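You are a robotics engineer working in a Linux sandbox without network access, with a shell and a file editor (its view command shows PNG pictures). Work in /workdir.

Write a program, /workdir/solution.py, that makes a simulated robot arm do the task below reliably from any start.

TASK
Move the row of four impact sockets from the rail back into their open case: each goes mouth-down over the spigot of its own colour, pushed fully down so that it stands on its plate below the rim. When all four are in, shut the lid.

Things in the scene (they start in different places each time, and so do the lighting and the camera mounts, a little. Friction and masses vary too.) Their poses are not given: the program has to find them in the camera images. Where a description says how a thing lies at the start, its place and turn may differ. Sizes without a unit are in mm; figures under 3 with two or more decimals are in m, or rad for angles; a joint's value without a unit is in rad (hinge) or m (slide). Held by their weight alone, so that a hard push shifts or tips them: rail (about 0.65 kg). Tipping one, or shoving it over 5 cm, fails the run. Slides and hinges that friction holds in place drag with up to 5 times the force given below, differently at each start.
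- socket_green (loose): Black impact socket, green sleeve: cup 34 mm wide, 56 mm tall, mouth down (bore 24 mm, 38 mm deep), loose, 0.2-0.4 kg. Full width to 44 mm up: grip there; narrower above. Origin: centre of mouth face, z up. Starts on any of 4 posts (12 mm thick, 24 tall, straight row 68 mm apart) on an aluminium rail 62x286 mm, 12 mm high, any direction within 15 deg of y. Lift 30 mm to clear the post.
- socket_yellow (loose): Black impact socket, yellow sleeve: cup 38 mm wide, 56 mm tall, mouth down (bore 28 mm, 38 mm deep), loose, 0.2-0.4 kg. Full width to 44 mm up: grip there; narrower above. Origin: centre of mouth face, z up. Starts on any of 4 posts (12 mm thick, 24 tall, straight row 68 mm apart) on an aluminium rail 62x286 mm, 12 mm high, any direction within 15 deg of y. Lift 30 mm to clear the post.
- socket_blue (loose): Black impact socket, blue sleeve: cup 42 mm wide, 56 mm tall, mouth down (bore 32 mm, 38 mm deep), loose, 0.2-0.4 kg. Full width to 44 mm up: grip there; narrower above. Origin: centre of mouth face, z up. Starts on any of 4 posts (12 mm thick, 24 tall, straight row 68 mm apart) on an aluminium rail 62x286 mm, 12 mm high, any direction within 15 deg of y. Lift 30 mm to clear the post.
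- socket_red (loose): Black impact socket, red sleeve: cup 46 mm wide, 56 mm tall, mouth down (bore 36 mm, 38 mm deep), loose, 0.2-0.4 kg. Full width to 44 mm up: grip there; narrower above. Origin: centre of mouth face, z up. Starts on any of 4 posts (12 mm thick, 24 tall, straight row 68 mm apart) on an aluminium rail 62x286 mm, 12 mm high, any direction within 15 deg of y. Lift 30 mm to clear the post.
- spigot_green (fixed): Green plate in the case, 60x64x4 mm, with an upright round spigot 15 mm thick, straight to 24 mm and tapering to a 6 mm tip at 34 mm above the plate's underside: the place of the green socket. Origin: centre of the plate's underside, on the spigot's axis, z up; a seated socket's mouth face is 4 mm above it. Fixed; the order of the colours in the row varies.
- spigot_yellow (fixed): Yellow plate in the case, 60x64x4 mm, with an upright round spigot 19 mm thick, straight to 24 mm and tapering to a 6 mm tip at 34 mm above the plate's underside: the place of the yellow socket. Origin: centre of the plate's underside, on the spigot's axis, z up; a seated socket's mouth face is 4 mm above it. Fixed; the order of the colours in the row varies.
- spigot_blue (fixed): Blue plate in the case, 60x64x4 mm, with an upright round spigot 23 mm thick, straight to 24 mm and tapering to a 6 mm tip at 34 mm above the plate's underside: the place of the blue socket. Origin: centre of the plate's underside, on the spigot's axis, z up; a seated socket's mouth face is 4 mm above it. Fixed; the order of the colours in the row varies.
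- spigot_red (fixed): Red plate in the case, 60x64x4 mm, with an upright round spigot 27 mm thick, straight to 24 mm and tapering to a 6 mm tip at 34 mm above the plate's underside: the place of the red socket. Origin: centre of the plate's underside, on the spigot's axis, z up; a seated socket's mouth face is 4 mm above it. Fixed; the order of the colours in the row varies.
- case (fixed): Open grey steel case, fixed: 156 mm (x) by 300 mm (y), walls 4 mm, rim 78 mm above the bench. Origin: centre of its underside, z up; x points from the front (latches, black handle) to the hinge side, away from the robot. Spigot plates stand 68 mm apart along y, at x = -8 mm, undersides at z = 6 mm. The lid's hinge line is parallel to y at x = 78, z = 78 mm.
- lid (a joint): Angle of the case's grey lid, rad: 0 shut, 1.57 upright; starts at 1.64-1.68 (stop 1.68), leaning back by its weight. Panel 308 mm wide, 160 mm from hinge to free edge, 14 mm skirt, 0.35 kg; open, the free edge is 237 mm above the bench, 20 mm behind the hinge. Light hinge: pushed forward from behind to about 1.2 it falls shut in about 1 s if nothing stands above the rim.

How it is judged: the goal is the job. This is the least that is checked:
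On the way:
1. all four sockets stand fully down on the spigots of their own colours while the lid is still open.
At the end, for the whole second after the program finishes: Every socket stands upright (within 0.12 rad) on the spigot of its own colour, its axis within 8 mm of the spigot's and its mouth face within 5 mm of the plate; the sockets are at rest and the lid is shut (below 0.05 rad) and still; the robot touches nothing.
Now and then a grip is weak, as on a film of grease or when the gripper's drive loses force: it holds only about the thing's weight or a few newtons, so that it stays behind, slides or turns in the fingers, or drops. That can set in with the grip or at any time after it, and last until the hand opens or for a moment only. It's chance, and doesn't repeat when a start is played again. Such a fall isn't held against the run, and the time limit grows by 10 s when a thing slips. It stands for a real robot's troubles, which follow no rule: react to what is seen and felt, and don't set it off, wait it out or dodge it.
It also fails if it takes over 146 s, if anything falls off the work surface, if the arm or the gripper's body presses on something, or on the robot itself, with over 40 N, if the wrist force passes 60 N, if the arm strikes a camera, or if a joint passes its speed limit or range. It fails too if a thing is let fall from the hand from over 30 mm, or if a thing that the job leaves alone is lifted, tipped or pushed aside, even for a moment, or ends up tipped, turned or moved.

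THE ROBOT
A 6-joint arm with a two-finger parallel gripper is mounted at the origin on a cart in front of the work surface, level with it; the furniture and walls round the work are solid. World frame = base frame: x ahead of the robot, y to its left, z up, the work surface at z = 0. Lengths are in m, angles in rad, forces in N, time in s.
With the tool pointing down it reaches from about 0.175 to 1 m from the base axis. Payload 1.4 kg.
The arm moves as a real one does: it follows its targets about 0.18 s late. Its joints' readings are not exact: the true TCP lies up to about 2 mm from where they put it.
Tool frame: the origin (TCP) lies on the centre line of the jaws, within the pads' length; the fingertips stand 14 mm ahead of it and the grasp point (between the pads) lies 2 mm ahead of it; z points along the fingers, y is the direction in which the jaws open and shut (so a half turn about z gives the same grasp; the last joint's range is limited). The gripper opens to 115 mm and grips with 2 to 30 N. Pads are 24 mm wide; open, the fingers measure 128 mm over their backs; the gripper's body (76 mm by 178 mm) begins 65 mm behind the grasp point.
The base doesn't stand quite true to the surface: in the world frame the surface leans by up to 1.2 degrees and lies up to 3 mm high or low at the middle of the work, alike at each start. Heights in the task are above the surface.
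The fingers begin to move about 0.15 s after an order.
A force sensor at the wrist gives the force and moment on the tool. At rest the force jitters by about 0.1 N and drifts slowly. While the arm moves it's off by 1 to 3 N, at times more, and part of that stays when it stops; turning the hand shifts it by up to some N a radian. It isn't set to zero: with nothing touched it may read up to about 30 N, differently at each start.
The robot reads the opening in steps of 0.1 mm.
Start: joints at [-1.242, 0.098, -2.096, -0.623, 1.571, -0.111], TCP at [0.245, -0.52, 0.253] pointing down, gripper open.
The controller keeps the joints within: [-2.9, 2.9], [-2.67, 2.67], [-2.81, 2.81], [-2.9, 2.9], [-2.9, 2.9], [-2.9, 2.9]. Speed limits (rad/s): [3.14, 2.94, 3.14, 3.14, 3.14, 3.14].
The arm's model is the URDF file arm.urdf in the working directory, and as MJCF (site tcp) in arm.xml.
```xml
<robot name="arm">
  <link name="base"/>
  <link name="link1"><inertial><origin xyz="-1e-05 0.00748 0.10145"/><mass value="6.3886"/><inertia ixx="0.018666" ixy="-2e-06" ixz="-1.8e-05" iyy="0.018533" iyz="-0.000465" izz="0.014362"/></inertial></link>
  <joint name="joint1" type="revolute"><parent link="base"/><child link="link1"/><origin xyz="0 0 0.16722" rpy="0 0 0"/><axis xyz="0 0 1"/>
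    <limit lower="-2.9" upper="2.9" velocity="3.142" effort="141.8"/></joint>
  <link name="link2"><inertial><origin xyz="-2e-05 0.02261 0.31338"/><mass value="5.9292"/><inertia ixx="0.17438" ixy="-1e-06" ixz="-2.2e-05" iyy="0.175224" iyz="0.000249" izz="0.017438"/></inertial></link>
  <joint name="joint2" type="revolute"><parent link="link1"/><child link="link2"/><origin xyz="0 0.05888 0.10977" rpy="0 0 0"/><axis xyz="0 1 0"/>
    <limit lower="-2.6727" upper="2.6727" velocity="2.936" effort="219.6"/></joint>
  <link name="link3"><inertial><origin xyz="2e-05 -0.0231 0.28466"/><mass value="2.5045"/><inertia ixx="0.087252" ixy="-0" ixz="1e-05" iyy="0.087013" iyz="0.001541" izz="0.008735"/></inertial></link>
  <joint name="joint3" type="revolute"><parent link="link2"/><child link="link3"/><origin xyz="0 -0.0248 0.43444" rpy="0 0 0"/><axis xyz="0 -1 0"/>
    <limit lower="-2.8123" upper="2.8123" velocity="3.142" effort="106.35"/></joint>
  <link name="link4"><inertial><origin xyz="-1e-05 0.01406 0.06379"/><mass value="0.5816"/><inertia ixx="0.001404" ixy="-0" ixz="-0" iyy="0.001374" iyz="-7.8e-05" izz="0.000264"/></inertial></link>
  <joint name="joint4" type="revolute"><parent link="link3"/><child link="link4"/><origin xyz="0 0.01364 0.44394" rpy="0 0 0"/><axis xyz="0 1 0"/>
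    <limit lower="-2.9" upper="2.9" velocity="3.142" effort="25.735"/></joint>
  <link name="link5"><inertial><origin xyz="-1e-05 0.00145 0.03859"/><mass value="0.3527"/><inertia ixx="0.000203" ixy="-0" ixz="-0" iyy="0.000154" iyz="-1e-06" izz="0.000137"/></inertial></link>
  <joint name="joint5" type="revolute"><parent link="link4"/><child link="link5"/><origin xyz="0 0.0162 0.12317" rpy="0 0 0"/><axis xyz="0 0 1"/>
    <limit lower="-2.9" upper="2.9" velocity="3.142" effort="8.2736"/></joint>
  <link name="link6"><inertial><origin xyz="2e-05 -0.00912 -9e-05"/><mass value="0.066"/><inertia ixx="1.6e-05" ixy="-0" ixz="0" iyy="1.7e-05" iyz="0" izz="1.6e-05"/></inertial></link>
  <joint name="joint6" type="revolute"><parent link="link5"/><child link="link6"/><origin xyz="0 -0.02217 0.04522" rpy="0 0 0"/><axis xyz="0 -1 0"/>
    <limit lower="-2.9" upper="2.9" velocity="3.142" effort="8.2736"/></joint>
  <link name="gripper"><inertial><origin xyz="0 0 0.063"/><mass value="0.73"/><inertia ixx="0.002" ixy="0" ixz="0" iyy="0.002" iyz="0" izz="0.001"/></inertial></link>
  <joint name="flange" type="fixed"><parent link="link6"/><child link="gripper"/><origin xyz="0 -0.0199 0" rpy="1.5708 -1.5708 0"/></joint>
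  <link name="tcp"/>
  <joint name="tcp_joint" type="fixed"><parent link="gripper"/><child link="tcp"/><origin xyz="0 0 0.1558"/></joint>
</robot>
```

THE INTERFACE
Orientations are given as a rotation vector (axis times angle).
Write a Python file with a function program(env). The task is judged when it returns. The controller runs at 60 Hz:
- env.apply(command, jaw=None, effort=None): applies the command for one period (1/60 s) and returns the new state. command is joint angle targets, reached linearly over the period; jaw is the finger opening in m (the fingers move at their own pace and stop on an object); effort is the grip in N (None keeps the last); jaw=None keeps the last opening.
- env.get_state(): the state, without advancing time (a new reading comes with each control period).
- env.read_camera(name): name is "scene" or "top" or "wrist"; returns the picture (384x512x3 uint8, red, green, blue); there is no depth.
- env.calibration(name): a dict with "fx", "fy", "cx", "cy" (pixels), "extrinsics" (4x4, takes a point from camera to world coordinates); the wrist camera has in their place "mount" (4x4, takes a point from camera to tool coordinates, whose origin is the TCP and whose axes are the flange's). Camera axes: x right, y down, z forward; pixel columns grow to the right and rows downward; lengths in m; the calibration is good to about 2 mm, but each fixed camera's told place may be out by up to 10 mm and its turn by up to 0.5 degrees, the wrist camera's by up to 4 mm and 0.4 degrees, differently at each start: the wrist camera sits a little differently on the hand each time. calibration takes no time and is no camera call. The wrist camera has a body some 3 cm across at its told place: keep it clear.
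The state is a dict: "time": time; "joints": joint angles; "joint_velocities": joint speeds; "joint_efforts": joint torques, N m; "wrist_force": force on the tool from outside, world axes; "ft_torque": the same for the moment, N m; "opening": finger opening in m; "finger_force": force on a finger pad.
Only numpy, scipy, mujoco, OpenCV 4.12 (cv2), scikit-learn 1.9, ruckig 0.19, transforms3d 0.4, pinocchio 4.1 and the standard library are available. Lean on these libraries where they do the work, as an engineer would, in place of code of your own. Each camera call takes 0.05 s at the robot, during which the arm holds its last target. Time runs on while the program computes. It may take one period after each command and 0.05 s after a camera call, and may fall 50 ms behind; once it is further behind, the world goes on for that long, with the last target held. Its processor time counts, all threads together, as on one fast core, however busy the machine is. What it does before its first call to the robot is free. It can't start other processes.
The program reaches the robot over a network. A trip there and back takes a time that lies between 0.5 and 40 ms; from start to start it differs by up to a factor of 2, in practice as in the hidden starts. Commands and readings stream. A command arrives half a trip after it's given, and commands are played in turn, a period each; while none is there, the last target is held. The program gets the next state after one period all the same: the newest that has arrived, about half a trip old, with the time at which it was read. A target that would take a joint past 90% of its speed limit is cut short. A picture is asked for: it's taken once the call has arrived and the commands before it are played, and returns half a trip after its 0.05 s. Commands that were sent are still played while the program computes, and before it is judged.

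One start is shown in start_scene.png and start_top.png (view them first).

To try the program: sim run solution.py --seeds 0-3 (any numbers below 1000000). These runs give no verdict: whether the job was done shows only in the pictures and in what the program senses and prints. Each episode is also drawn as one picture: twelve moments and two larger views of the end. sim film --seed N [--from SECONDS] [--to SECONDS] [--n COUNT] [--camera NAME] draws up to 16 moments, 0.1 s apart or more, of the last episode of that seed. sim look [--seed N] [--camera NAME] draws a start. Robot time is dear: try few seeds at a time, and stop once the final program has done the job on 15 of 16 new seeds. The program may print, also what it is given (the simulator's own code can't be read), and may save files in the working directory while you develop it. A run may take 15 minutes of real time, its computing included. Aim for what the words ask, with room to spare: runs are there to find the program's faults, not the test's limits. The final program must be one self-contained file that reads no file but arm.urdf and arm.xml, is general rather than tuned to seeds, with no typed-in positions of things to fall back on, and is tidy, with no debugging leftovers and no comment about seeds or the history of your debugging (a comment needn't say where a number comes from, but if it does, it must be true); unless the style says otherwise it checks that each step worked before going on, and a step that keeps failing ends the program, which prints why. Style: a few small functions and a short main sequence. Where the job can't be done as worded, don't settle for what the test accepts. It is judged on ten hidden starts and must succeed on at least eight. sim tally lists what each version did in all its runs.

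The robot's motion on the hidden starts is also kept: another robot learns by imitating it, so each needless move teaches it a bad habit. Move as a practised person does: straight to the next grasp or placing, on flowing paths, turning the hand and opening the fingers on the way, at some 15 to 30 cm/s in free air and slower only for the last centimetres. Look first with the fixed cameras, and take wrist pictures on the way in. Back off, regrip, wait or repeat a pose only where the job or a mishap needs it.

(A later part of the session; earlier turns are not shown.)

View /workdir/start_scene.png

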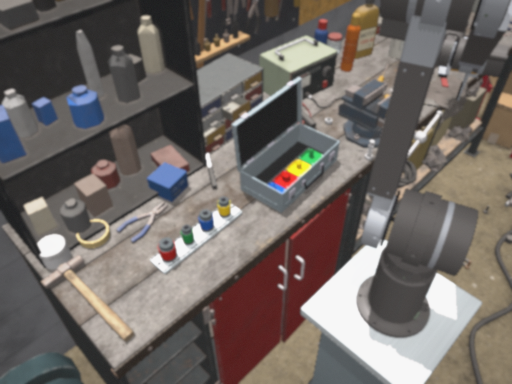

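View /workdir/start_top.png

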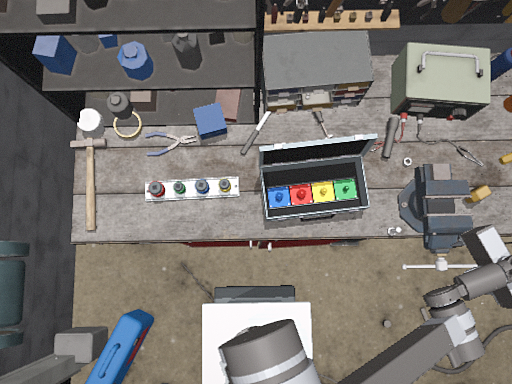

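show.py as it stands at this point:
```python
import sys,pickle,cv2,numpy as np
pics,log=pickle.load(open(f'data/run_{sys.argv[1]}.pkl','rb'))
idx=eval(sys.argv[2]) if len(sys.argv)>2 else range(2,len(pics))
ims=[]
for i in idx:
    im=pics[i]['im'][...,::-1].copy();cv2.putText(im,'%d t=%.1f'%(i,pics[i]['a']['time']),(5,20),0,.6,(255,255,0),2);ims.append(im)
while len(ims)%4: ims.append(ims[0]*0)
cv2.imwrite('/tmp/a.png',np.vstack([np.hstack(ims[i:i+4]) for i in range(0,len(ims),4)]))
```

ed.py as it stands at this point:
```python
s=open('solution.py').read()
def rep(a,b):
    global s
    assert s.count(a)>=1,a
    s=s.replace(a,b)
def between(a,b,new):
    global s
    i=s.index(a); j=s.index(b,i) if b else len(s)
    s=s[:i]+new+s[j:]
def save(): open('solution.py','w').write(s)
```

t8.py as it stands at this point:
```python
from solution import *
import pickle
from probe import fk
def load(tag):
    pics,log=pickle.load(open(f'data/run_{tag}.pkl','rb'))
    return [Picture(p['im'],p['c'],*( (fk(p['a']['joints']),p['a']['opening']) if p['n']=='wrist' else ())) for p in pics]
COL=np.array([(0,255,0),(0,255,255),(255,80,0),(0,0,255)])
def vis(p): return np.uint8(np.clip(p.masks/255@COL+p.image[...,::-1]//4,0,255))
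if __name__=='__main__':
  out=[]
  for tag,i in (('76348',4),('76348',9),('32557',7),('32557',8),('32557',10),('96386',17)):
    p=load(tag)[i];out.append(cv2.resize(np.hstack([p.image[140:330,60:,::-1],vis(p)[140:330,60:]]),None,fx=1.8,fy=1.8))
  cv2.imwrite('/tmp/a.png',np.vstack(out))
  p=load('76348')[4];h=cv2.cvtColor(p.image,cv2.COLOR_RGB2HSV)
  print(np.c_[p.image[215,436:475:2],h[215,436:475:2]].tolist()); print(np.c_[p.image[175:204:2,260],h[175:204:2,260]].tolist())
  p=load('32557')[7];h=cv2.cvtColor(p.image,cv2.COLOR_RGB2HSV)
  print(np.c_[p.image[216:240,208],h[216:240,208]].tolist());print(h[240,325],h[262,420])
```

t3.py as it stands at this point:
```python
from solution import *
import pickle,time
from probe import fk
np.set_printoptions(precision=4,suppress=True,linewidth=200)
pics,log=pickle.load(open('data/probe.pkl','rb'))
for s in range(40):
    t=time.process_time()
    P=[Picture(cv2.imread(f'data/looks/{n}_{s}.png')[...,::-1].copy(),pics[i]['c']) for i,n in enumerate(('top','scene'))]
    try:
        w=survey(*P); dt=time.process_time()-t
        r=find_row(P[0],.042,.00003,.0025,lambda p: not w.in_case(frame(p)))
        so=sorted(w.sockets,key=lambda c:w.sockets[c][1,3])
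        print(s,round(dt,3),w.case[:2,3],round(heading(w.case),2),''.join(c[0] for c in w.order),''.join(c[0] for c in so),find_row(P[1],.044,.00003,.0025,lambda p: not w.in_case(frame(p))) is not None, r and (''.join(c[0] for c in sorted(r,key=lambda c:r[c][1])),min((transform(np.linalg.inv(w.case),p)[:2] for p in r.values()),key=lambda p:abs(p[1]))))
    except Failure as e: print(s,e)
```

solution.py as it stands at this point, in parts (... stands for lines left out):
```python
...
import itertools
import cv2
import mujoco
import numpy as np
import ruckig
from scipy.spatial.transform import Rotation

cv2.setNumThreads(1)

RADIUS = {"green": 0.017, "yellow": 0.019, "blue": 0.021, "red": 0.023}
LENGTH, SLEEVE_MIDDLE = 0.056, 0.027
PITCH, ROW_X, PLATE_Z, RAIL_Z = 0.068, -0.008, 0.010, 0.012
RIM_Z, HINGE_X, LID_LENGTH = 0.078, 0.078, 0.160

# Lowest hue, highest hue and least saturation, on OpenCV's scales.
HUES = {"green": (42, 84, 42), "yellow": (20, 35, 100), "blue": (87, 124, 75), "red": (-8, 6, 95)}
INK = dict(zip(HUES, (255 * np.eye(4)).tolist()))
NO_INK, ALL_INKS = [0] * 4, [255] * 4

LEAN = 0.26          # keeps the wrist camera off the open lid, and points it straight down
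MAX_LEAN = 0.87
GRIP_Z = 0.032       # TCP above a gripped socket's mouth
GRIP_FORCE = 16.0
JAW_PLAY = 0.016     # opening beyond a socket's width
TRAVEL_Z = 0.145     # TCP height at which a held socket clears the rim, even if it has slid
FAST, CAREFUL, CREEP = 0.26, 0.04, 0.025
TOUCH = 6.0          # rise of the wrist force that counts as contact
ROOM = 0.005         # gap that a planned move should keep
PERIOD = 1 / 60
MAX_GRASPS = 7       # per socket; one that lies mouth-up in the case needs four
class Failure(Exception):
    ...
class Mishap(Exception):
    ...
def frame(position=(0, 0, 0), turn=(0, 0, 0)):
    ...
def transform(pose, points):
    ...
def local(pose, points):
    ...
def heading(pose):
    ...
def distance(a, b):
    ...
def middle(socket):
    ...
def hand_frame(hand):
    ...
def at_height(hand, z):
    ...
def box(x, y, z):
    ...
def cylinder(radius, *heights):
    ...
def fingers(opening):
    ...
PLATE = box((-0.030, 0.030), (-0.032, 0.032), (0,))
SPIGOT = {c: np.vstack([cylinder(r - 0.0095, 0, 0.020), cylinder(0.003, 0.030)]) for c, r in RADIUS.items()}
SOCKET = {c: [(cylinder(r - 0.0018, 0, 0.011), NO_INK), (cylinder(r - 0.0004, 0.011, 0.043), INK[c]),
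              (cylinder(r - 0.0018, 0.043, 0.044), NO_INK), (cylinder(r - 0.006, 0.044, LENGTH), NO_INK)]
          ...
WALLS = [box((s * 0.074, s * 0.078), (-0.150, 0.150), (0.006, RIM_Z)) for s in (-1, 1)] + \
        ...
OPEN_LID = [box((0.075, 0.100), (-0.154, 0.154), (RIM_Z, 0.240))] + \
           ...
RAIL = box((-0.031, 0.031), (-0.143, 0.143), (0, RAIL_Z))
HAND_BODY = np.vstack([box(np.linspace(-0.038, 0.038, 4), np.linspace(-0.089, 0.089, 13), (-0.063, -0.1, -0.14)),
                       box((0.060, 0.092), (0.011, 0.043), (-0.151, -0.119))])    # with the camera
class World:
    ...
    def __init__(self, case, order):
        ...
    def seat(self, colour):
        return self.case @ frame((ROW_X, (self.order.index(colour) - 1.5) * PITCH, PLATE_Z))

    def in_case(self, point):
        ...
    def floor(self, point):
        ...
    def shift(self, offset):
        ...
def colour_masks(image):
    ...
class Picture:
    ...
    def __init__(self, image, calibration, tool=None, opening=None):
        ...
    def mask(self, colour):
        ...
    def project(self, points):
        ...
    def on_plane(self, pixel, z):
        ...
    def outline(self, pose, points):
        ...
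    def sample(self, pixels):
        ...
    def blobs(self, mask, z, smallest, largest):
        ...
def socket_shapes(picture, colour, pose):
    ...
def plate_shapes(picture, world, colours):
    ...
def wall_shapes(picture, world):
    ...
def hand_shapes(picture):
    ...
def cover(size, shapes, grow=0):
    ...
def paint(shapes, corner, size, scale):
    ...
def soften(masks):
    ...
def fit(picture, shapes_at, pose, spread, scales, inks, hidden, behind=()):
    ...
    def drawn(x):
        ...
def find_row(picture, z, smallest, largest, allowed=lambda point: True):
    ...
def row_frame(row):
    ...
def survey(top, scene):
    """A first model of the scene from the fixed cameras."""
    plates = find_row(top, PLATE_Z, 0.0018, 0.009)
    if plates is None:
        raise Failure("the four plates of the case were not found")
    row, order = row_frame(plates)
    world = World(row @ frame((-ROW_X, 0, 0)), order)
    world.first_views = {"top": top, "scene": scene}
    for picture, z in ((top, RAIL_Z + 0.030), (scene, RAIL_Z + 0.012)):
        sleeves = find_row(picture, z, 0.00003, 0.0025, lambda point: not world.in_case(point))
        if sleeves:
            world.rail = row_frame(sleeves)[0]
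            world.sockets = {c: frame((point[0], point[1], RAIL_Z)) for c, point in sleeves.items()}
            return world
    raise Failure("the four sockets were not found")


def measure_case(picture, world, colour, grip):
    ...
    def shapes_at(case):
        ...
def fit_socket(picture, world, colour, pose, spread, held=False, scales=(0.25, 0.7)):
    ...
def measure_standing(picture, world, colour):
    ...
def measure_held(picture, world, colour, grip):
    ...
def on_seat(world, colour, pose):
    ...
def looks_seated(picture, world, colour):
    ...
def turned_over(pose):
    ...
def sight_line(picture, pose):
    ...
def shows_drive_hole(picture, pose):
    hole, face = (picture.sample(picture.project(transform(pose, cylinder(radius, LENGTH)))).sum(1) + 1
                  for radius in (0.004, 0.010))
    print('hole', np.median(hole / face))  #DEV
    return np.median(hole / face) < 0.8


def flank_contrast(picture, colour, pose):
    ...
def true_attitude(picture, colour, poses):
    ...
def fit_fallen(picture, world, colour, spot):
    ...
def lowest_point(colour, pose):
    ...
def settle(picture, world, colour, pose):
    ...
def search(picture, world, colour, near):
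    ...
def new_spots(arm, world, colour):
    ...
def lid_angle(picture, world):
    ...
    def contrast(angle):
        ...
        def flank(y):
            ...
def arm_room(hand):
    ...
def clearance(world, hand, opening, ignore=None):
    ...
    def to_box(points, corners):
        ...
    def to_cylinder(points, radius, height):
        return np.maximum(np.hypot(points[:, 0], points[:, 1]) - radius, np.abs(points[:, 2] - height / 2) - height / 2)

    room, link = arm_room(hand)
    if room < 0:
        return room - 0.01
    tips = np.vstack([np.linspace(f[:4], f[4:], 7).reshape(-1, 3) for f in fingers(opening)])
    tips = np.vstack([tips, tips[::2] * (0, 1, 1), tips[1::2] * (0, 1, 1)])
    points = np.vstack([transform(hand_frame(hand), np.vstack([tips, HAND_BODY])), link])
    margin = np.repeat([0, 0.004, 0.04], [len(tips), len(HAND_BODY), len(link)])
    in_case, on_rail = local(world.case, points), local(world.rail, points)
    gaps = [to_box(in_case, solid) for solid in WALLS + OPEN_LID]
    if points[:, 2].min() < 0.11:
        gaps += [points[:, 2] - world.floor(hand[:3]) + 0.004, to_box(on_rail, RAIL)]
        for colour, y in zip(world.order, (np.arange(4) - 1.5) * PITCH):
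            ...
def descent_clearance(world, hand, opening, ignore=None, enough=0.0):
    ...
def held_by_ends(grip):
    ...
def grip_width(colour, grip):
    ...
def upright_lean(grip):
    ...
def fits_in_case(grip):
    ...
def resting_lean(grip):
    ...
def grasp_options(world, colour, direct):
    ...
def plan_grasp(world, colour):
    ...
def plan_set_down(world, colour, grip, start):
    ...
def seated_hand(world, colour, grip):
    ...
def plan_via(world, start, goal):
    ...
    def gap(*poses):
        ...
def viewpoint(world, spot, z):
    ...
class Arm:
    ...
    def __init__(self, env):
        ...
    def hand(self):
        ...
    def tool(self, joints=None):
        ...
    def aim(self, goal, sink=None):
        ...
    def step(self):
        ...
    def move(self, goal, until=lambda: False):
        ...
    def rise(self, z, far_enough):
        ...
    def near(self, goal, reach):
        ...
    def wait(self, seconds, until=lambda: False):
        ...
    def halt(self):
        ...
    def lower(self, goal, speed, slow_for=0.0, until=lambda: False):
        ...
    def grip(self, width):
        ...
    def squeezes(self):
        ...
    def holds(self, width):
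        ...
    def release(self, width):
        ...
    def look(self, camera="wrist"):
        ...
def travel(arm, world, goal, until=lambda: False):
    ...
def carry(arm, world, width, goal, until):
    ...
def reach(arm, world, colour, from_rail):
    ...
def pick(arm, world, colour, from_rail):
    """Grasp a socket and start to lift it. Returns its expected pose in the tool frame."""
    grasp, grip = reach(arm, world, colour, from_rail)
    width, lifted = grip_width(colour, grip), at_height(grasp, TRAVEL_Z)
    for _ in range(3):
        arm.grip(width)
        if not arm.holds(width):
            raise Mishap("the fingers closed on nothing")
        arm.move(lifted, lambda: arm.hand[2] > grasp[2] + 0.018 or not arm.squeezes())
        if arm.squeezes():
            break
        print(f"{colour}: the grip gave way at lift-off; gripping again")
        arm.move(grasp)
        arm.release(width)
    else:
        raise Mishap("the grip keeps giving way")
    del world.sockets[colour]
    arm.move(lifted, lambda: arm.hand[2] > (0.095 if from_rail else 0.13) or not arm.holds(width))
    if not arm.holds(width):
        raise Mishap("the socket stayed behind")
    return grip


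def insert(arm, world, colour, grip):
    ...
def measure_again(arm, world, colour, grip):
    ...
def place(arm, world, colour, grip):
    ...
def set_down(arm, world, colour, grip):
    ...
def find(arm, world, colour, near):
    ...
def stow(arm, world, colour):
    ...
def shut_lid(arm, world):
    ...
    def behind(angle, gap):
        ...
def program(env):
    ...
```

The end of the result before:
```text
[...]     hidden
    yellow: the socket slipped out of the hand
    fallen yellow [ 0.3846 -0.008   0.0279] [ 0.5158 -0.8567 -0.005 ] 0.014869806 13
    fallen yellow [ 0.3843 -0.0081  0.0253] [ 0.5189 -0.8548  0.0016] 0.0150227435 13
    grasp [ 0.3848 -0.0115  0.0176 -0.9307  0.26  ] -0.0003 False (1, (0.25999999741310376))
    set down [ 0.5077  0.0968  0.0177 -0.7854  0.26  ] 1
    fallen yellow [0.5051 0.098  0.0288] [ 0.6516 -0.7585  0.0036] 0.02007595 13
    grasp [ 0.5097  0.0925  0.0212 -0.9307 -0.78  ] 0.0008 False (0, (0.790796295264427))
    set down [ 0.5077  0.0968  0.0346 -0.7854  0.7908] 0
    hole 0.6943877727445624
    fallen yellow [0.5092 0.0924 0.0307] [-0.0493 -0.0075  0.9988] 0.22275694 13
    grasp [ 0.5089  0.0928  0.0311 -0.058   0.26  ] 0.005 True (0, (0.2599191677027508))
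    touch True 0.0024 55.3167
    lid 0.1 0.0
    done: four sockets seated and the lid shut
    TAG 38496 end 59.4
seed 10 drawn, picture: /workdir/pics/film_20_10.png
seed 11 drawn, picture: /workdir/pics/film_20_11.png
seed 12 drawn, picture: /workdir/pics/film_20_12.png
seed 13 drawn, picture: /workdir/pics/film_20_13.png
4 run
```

```bash
cd /workdir; python show.py 98492 "range(-12,0)"; sim film --seed 12 --from 10.6 --to 11.6 --n 8 --camera wrist
```

View /tmp/a.png

View /workdir/pics/film_20_11.png

```text
picture: /workdir/pics/part_0_12.png
```

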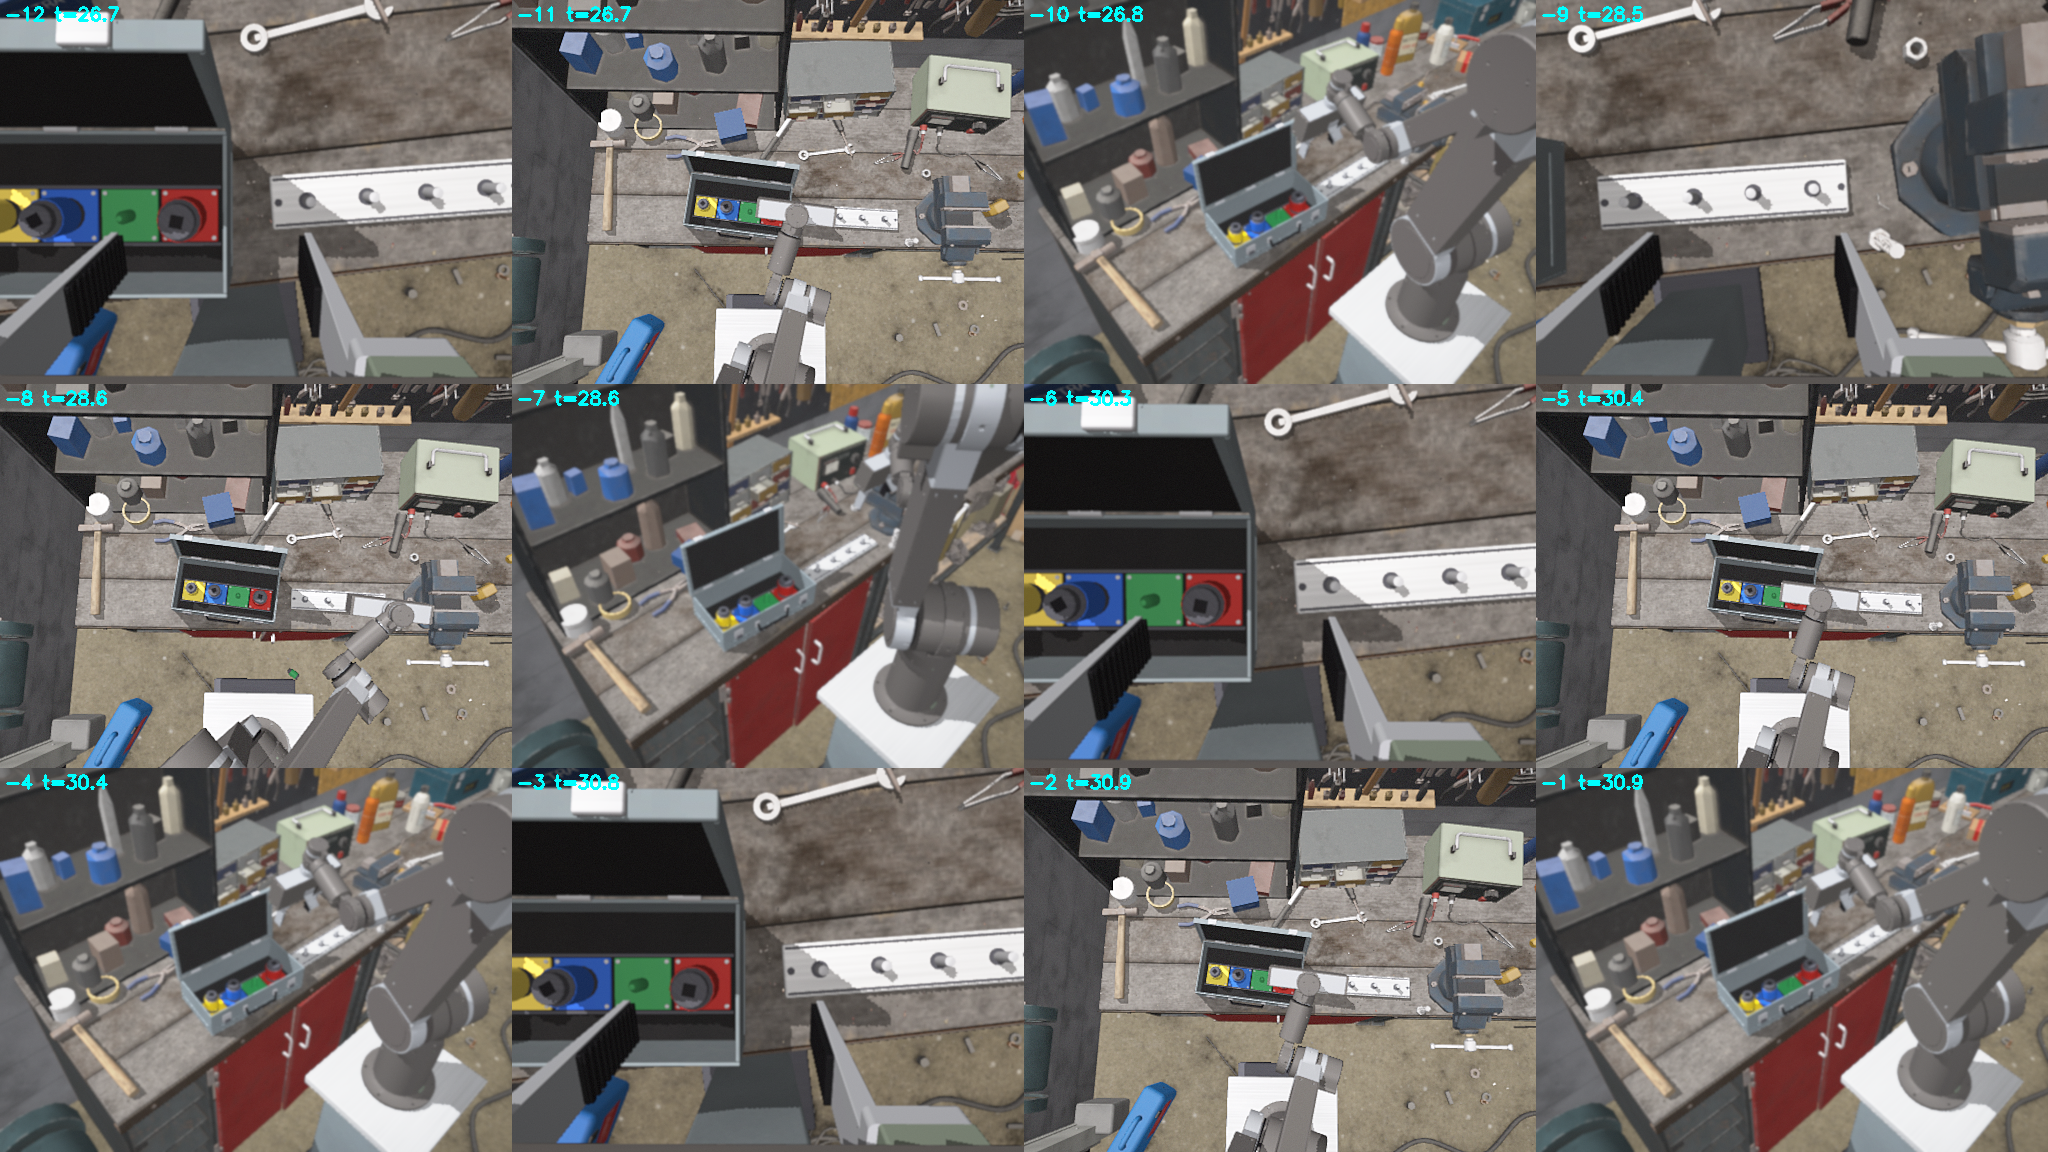

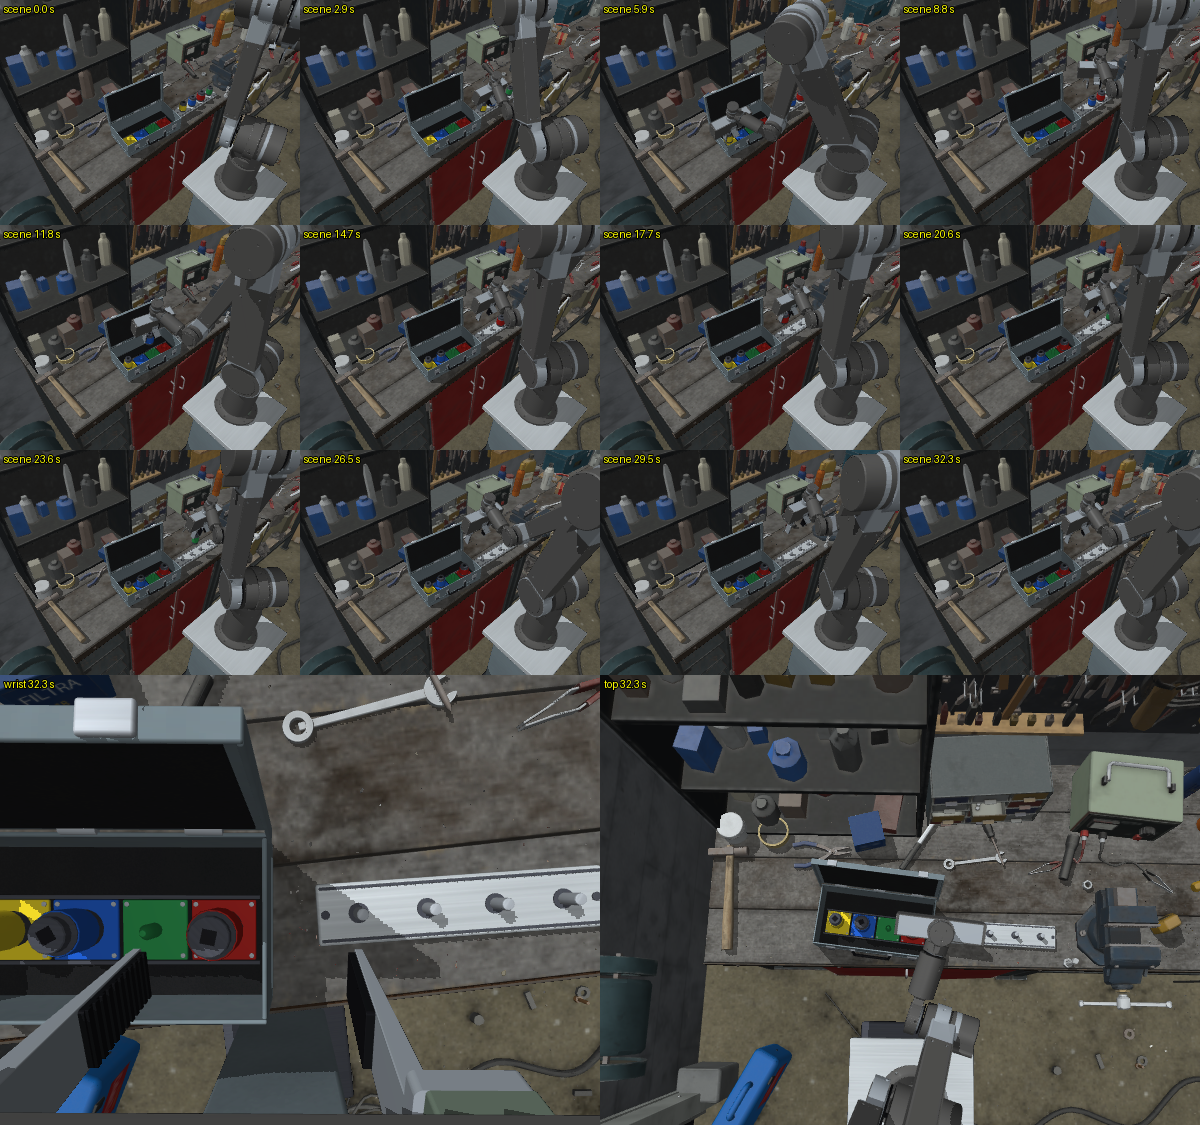

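```bash
cd /workdir; python - <<'E'
from ed import *
rep("        arm.move(grasp)\n        arm.release(width)\n","        arm.halt()\n        arm.release(width)\n        arm.lower(grasp, CAREFUL)\n")
rep('''            world.rail = row_frame(sleeves)[0]
            world.sockets = {c: frame((point[0], point[1], RAIL_Z)) for c, point in sleeves.items()}
''','''            world.rail, order = row_frame(sleeves)
            world.sockets = {c: frame(transform(world.rail, (0, y, RAIL_Z))) for c, y in zip(order, ROW)}
''')
rep("PITCH, ROW_X, PLATE_Z, RAIL_Z = 0.068, -0.008, 0.010, 0.012\n","PITCH, ROW_X, PLATE_Z, RAIL_Z = 0.068, -0.008, 0.010, 0.012\nROW = PITCH * np.array([-1.5, -0.5, 0.5, 1.5])    # places of the spigots, and of the rail's posts\n")
rep("(self.order.index(colour) - 1.5) * PITCH","ROW[self.order.index(colour)]")
rep("zip(world.order, (np.arange(4) - 1.5) * PITCH)","zip(world.order, ROW)")
rep("np.median(hole / face) < 0.8","np.median(hole / face) < 0.87")
save()
E
cat > t11.py <<'E'
from t8 import *
import solution as S, io, contextlib
pics,_=pickle.load(open('data/probe.pkl','rb'))
np.set_printoptions(precision=3,suppress=True,linewidth=200)
S.print=lambda *a:None
start=np.array([.2446,-.5196,.2517,-1.131,0])
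for s in range(40):
    w=survey(*[Picture(cv2.imread(f'data/looks/{n}_{s}.png')[...,::-1].copy(),pics[i]['c']) for i,n in enumerate(('top','scene'))])
    cur=start;o=[];worst=1
    def go(a,b):
        global worst
        v=plan_via(w,a,b);ps=[a,b] if v is None else [a,v,b]
        worst=min(worst,min(clearance(w,h,.06) for x,y in zip(ps,ps[1:]) for h in np.linspace(x,y,40)))
        return '-' if v is None else 'v'
    for c in sorted(RADIUS,key=lambda c:distance(w.sockets[c][:3,3],w.case[:3,3])):
        g,grip=plan_grasp(w,c);a=at_height(g,TRAVEL_Z);t=go(cur,a);del w.sockets[c];cur=at_height(seated_hand(w,c,grip),TRAVEL_Z);t+=go(a,cur);w.sockets[c]=w.seat(c)
        o.append((round(np.degrees(g[3]-heading(w.case))),bool(fits_in_case(grip)),t))
    print(s,o,round(worst,4))
E
python t11.py
```

```text
0 [(0, True, '--'), (0, True, '--'), (0, True, '-v'), (0, True, 'vv')] 0.0077
1 [(0, True, '--'), (0, True, '--'), (0, True, '-v'), (0, True, 'vv')] 0.0055
2 [(0, True, '-v'), (0, True, 'vv'), (0, True, 'v-'), (0, True, '-v')] 0.0026
3 [(0, True, '--'), (0, True, '--'), (0, True, '--'), (0, True, '--')] 0.0314
4 [(30, True, '--'), (0, True, 'vv'), (0, True, '--'), (0, True, '--')] 0.0108
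5 [(0, True, '--'), (0, True, '--'), (0, True, '--'), (0, True, '--')] 0.0287
6 [(0, True, '--'), (0, True, '--'), (0, True, '--'), (0, True, '--')] 0.0196
7 [(0, True, '--'), (0, True, '--'), (0, True, '--'), (0, True, '--')] 0.0397
8 [(0, True, '--'), (0, True, '--'), (0, True, '--'), (0, True, '--')] 0.0397
9 [(0, True, '--'), (0, True, '--'), (0, True, '--'), (0, True, '--')] 0.0188
10 [(0, True, '--'), (0, True, '--'), (0, True, '--'), (0, True, '--')] 0.0073
11 [(0, True, '--'), (0, True, '--'), (0, True, '--'), (0, True, '--')] 0.0278
12 [(0, True, '--'), (0, True, '--'), (0, True, '--'), (0, True, '--')] 0.0289
13 [(0, True, '--'), (0, True, '--'), (0, True, '--'), (0, True, '--')] 0.0397
14 [(0, True, '-v'), (0, True, '--'), (0, True, '--'), (0, True, '--')] 0.0069
15 [(0, True, '--'), (0, True, '--'), (0, True, '--'), (0, True, '--')] 0.0087
16 [(0, True, '--'), (0, True, '--'), (0, True, '--'), (0, True, '--')] 0.0152
17 [(0, True, '-v'), (0, True, 'vv'), (0, True, '--'), (0, True, '--')] -0.0016
18 [(0, True, '--'), (0, True, '--'), (0, True, '--'), (0, True, '--')] 0.0397
19 [(0, True, '--'), (0, True, '--'), (0, True, '--'), (0, True, '--')] 0.0109
20 [(0, True, '--'), (0, True, '--'), (0, True, '--'), (0, True, '--')] 0.0387
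21 [(0, True, '--'), (0, True, '--'), (0, True, '--'), (0, True, '--')] 0.0314
22 [(0, True, '--'), (10, True, '--'), (0, True, '--'), (0, True, '--')] 0.021
23 [(0, True, '--'), (0, True, '--'), (0, True, '--'), (0, True, '--')] 0.0314
24 [(0, True, '--'), (0, True, '--'), (0, True, '--'), (0, True, '--')] 0.0077
25 [(0, True, '--'), (0, True, 'v-'), (0, True, '-v'), (0, True, 'vv')] -0.0009
26 [(0, True, '--'), (0, True, '--'), (0, True, '--'), (0, True, '--')] 0.0156
27 [(0, True, '--'), (0, True, '--'), (0, True, '--'), (0, True, '--')] 0.0397
28 [(0, True, '--'), (0, True, '--'), (0, True, 'vv'), (0, True, 'vv')] -0.0009
29 [(0, True, '--'), (0, True, '--'), (0, True, '--'), (0, True, '--')] 0.0314
30 [(0, True, '--'), (0, True, '--'), (0, True, '--'), (0, True, '--')] 0.0314
31 [(0, True, '--'), (0, True, '--'), (0, True, '--'), (0, True, '--')] 0.0182
32 [(0, True, '--'), (0, True, '--'), (0, True, '--'), (0, True, '--')] 0.0397
33 [(0, True, '--'), (0, True, '--'), (0, True, '--'), (0, True, '--')] 0.0397
34 [(0, True, '--'), (0, True, '--'), (0, True, '--'), (0, True, '--')] 0.0397
35 [(0, True, '--'), (0, True, '--'), (0, True, '--'), (0, True, '--')] 0.0397
36 [(0, True, '--'), (0, True, '--'), (0, True, '--'), (0, True, '--')] 0.018
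37 [(0, True, '--'), (0, True, '--'), (0, True, '-v'), (0, True, 'vv')] 0.006
38 [(0, True, '--'), (0, True, '--'), (0, True, '--'), (0, True, '--')] 0.0183
39 [(0, True, '-v'), (0, True, '--'), (0, True, '--'), (0, True, '--')] 0.0169
```

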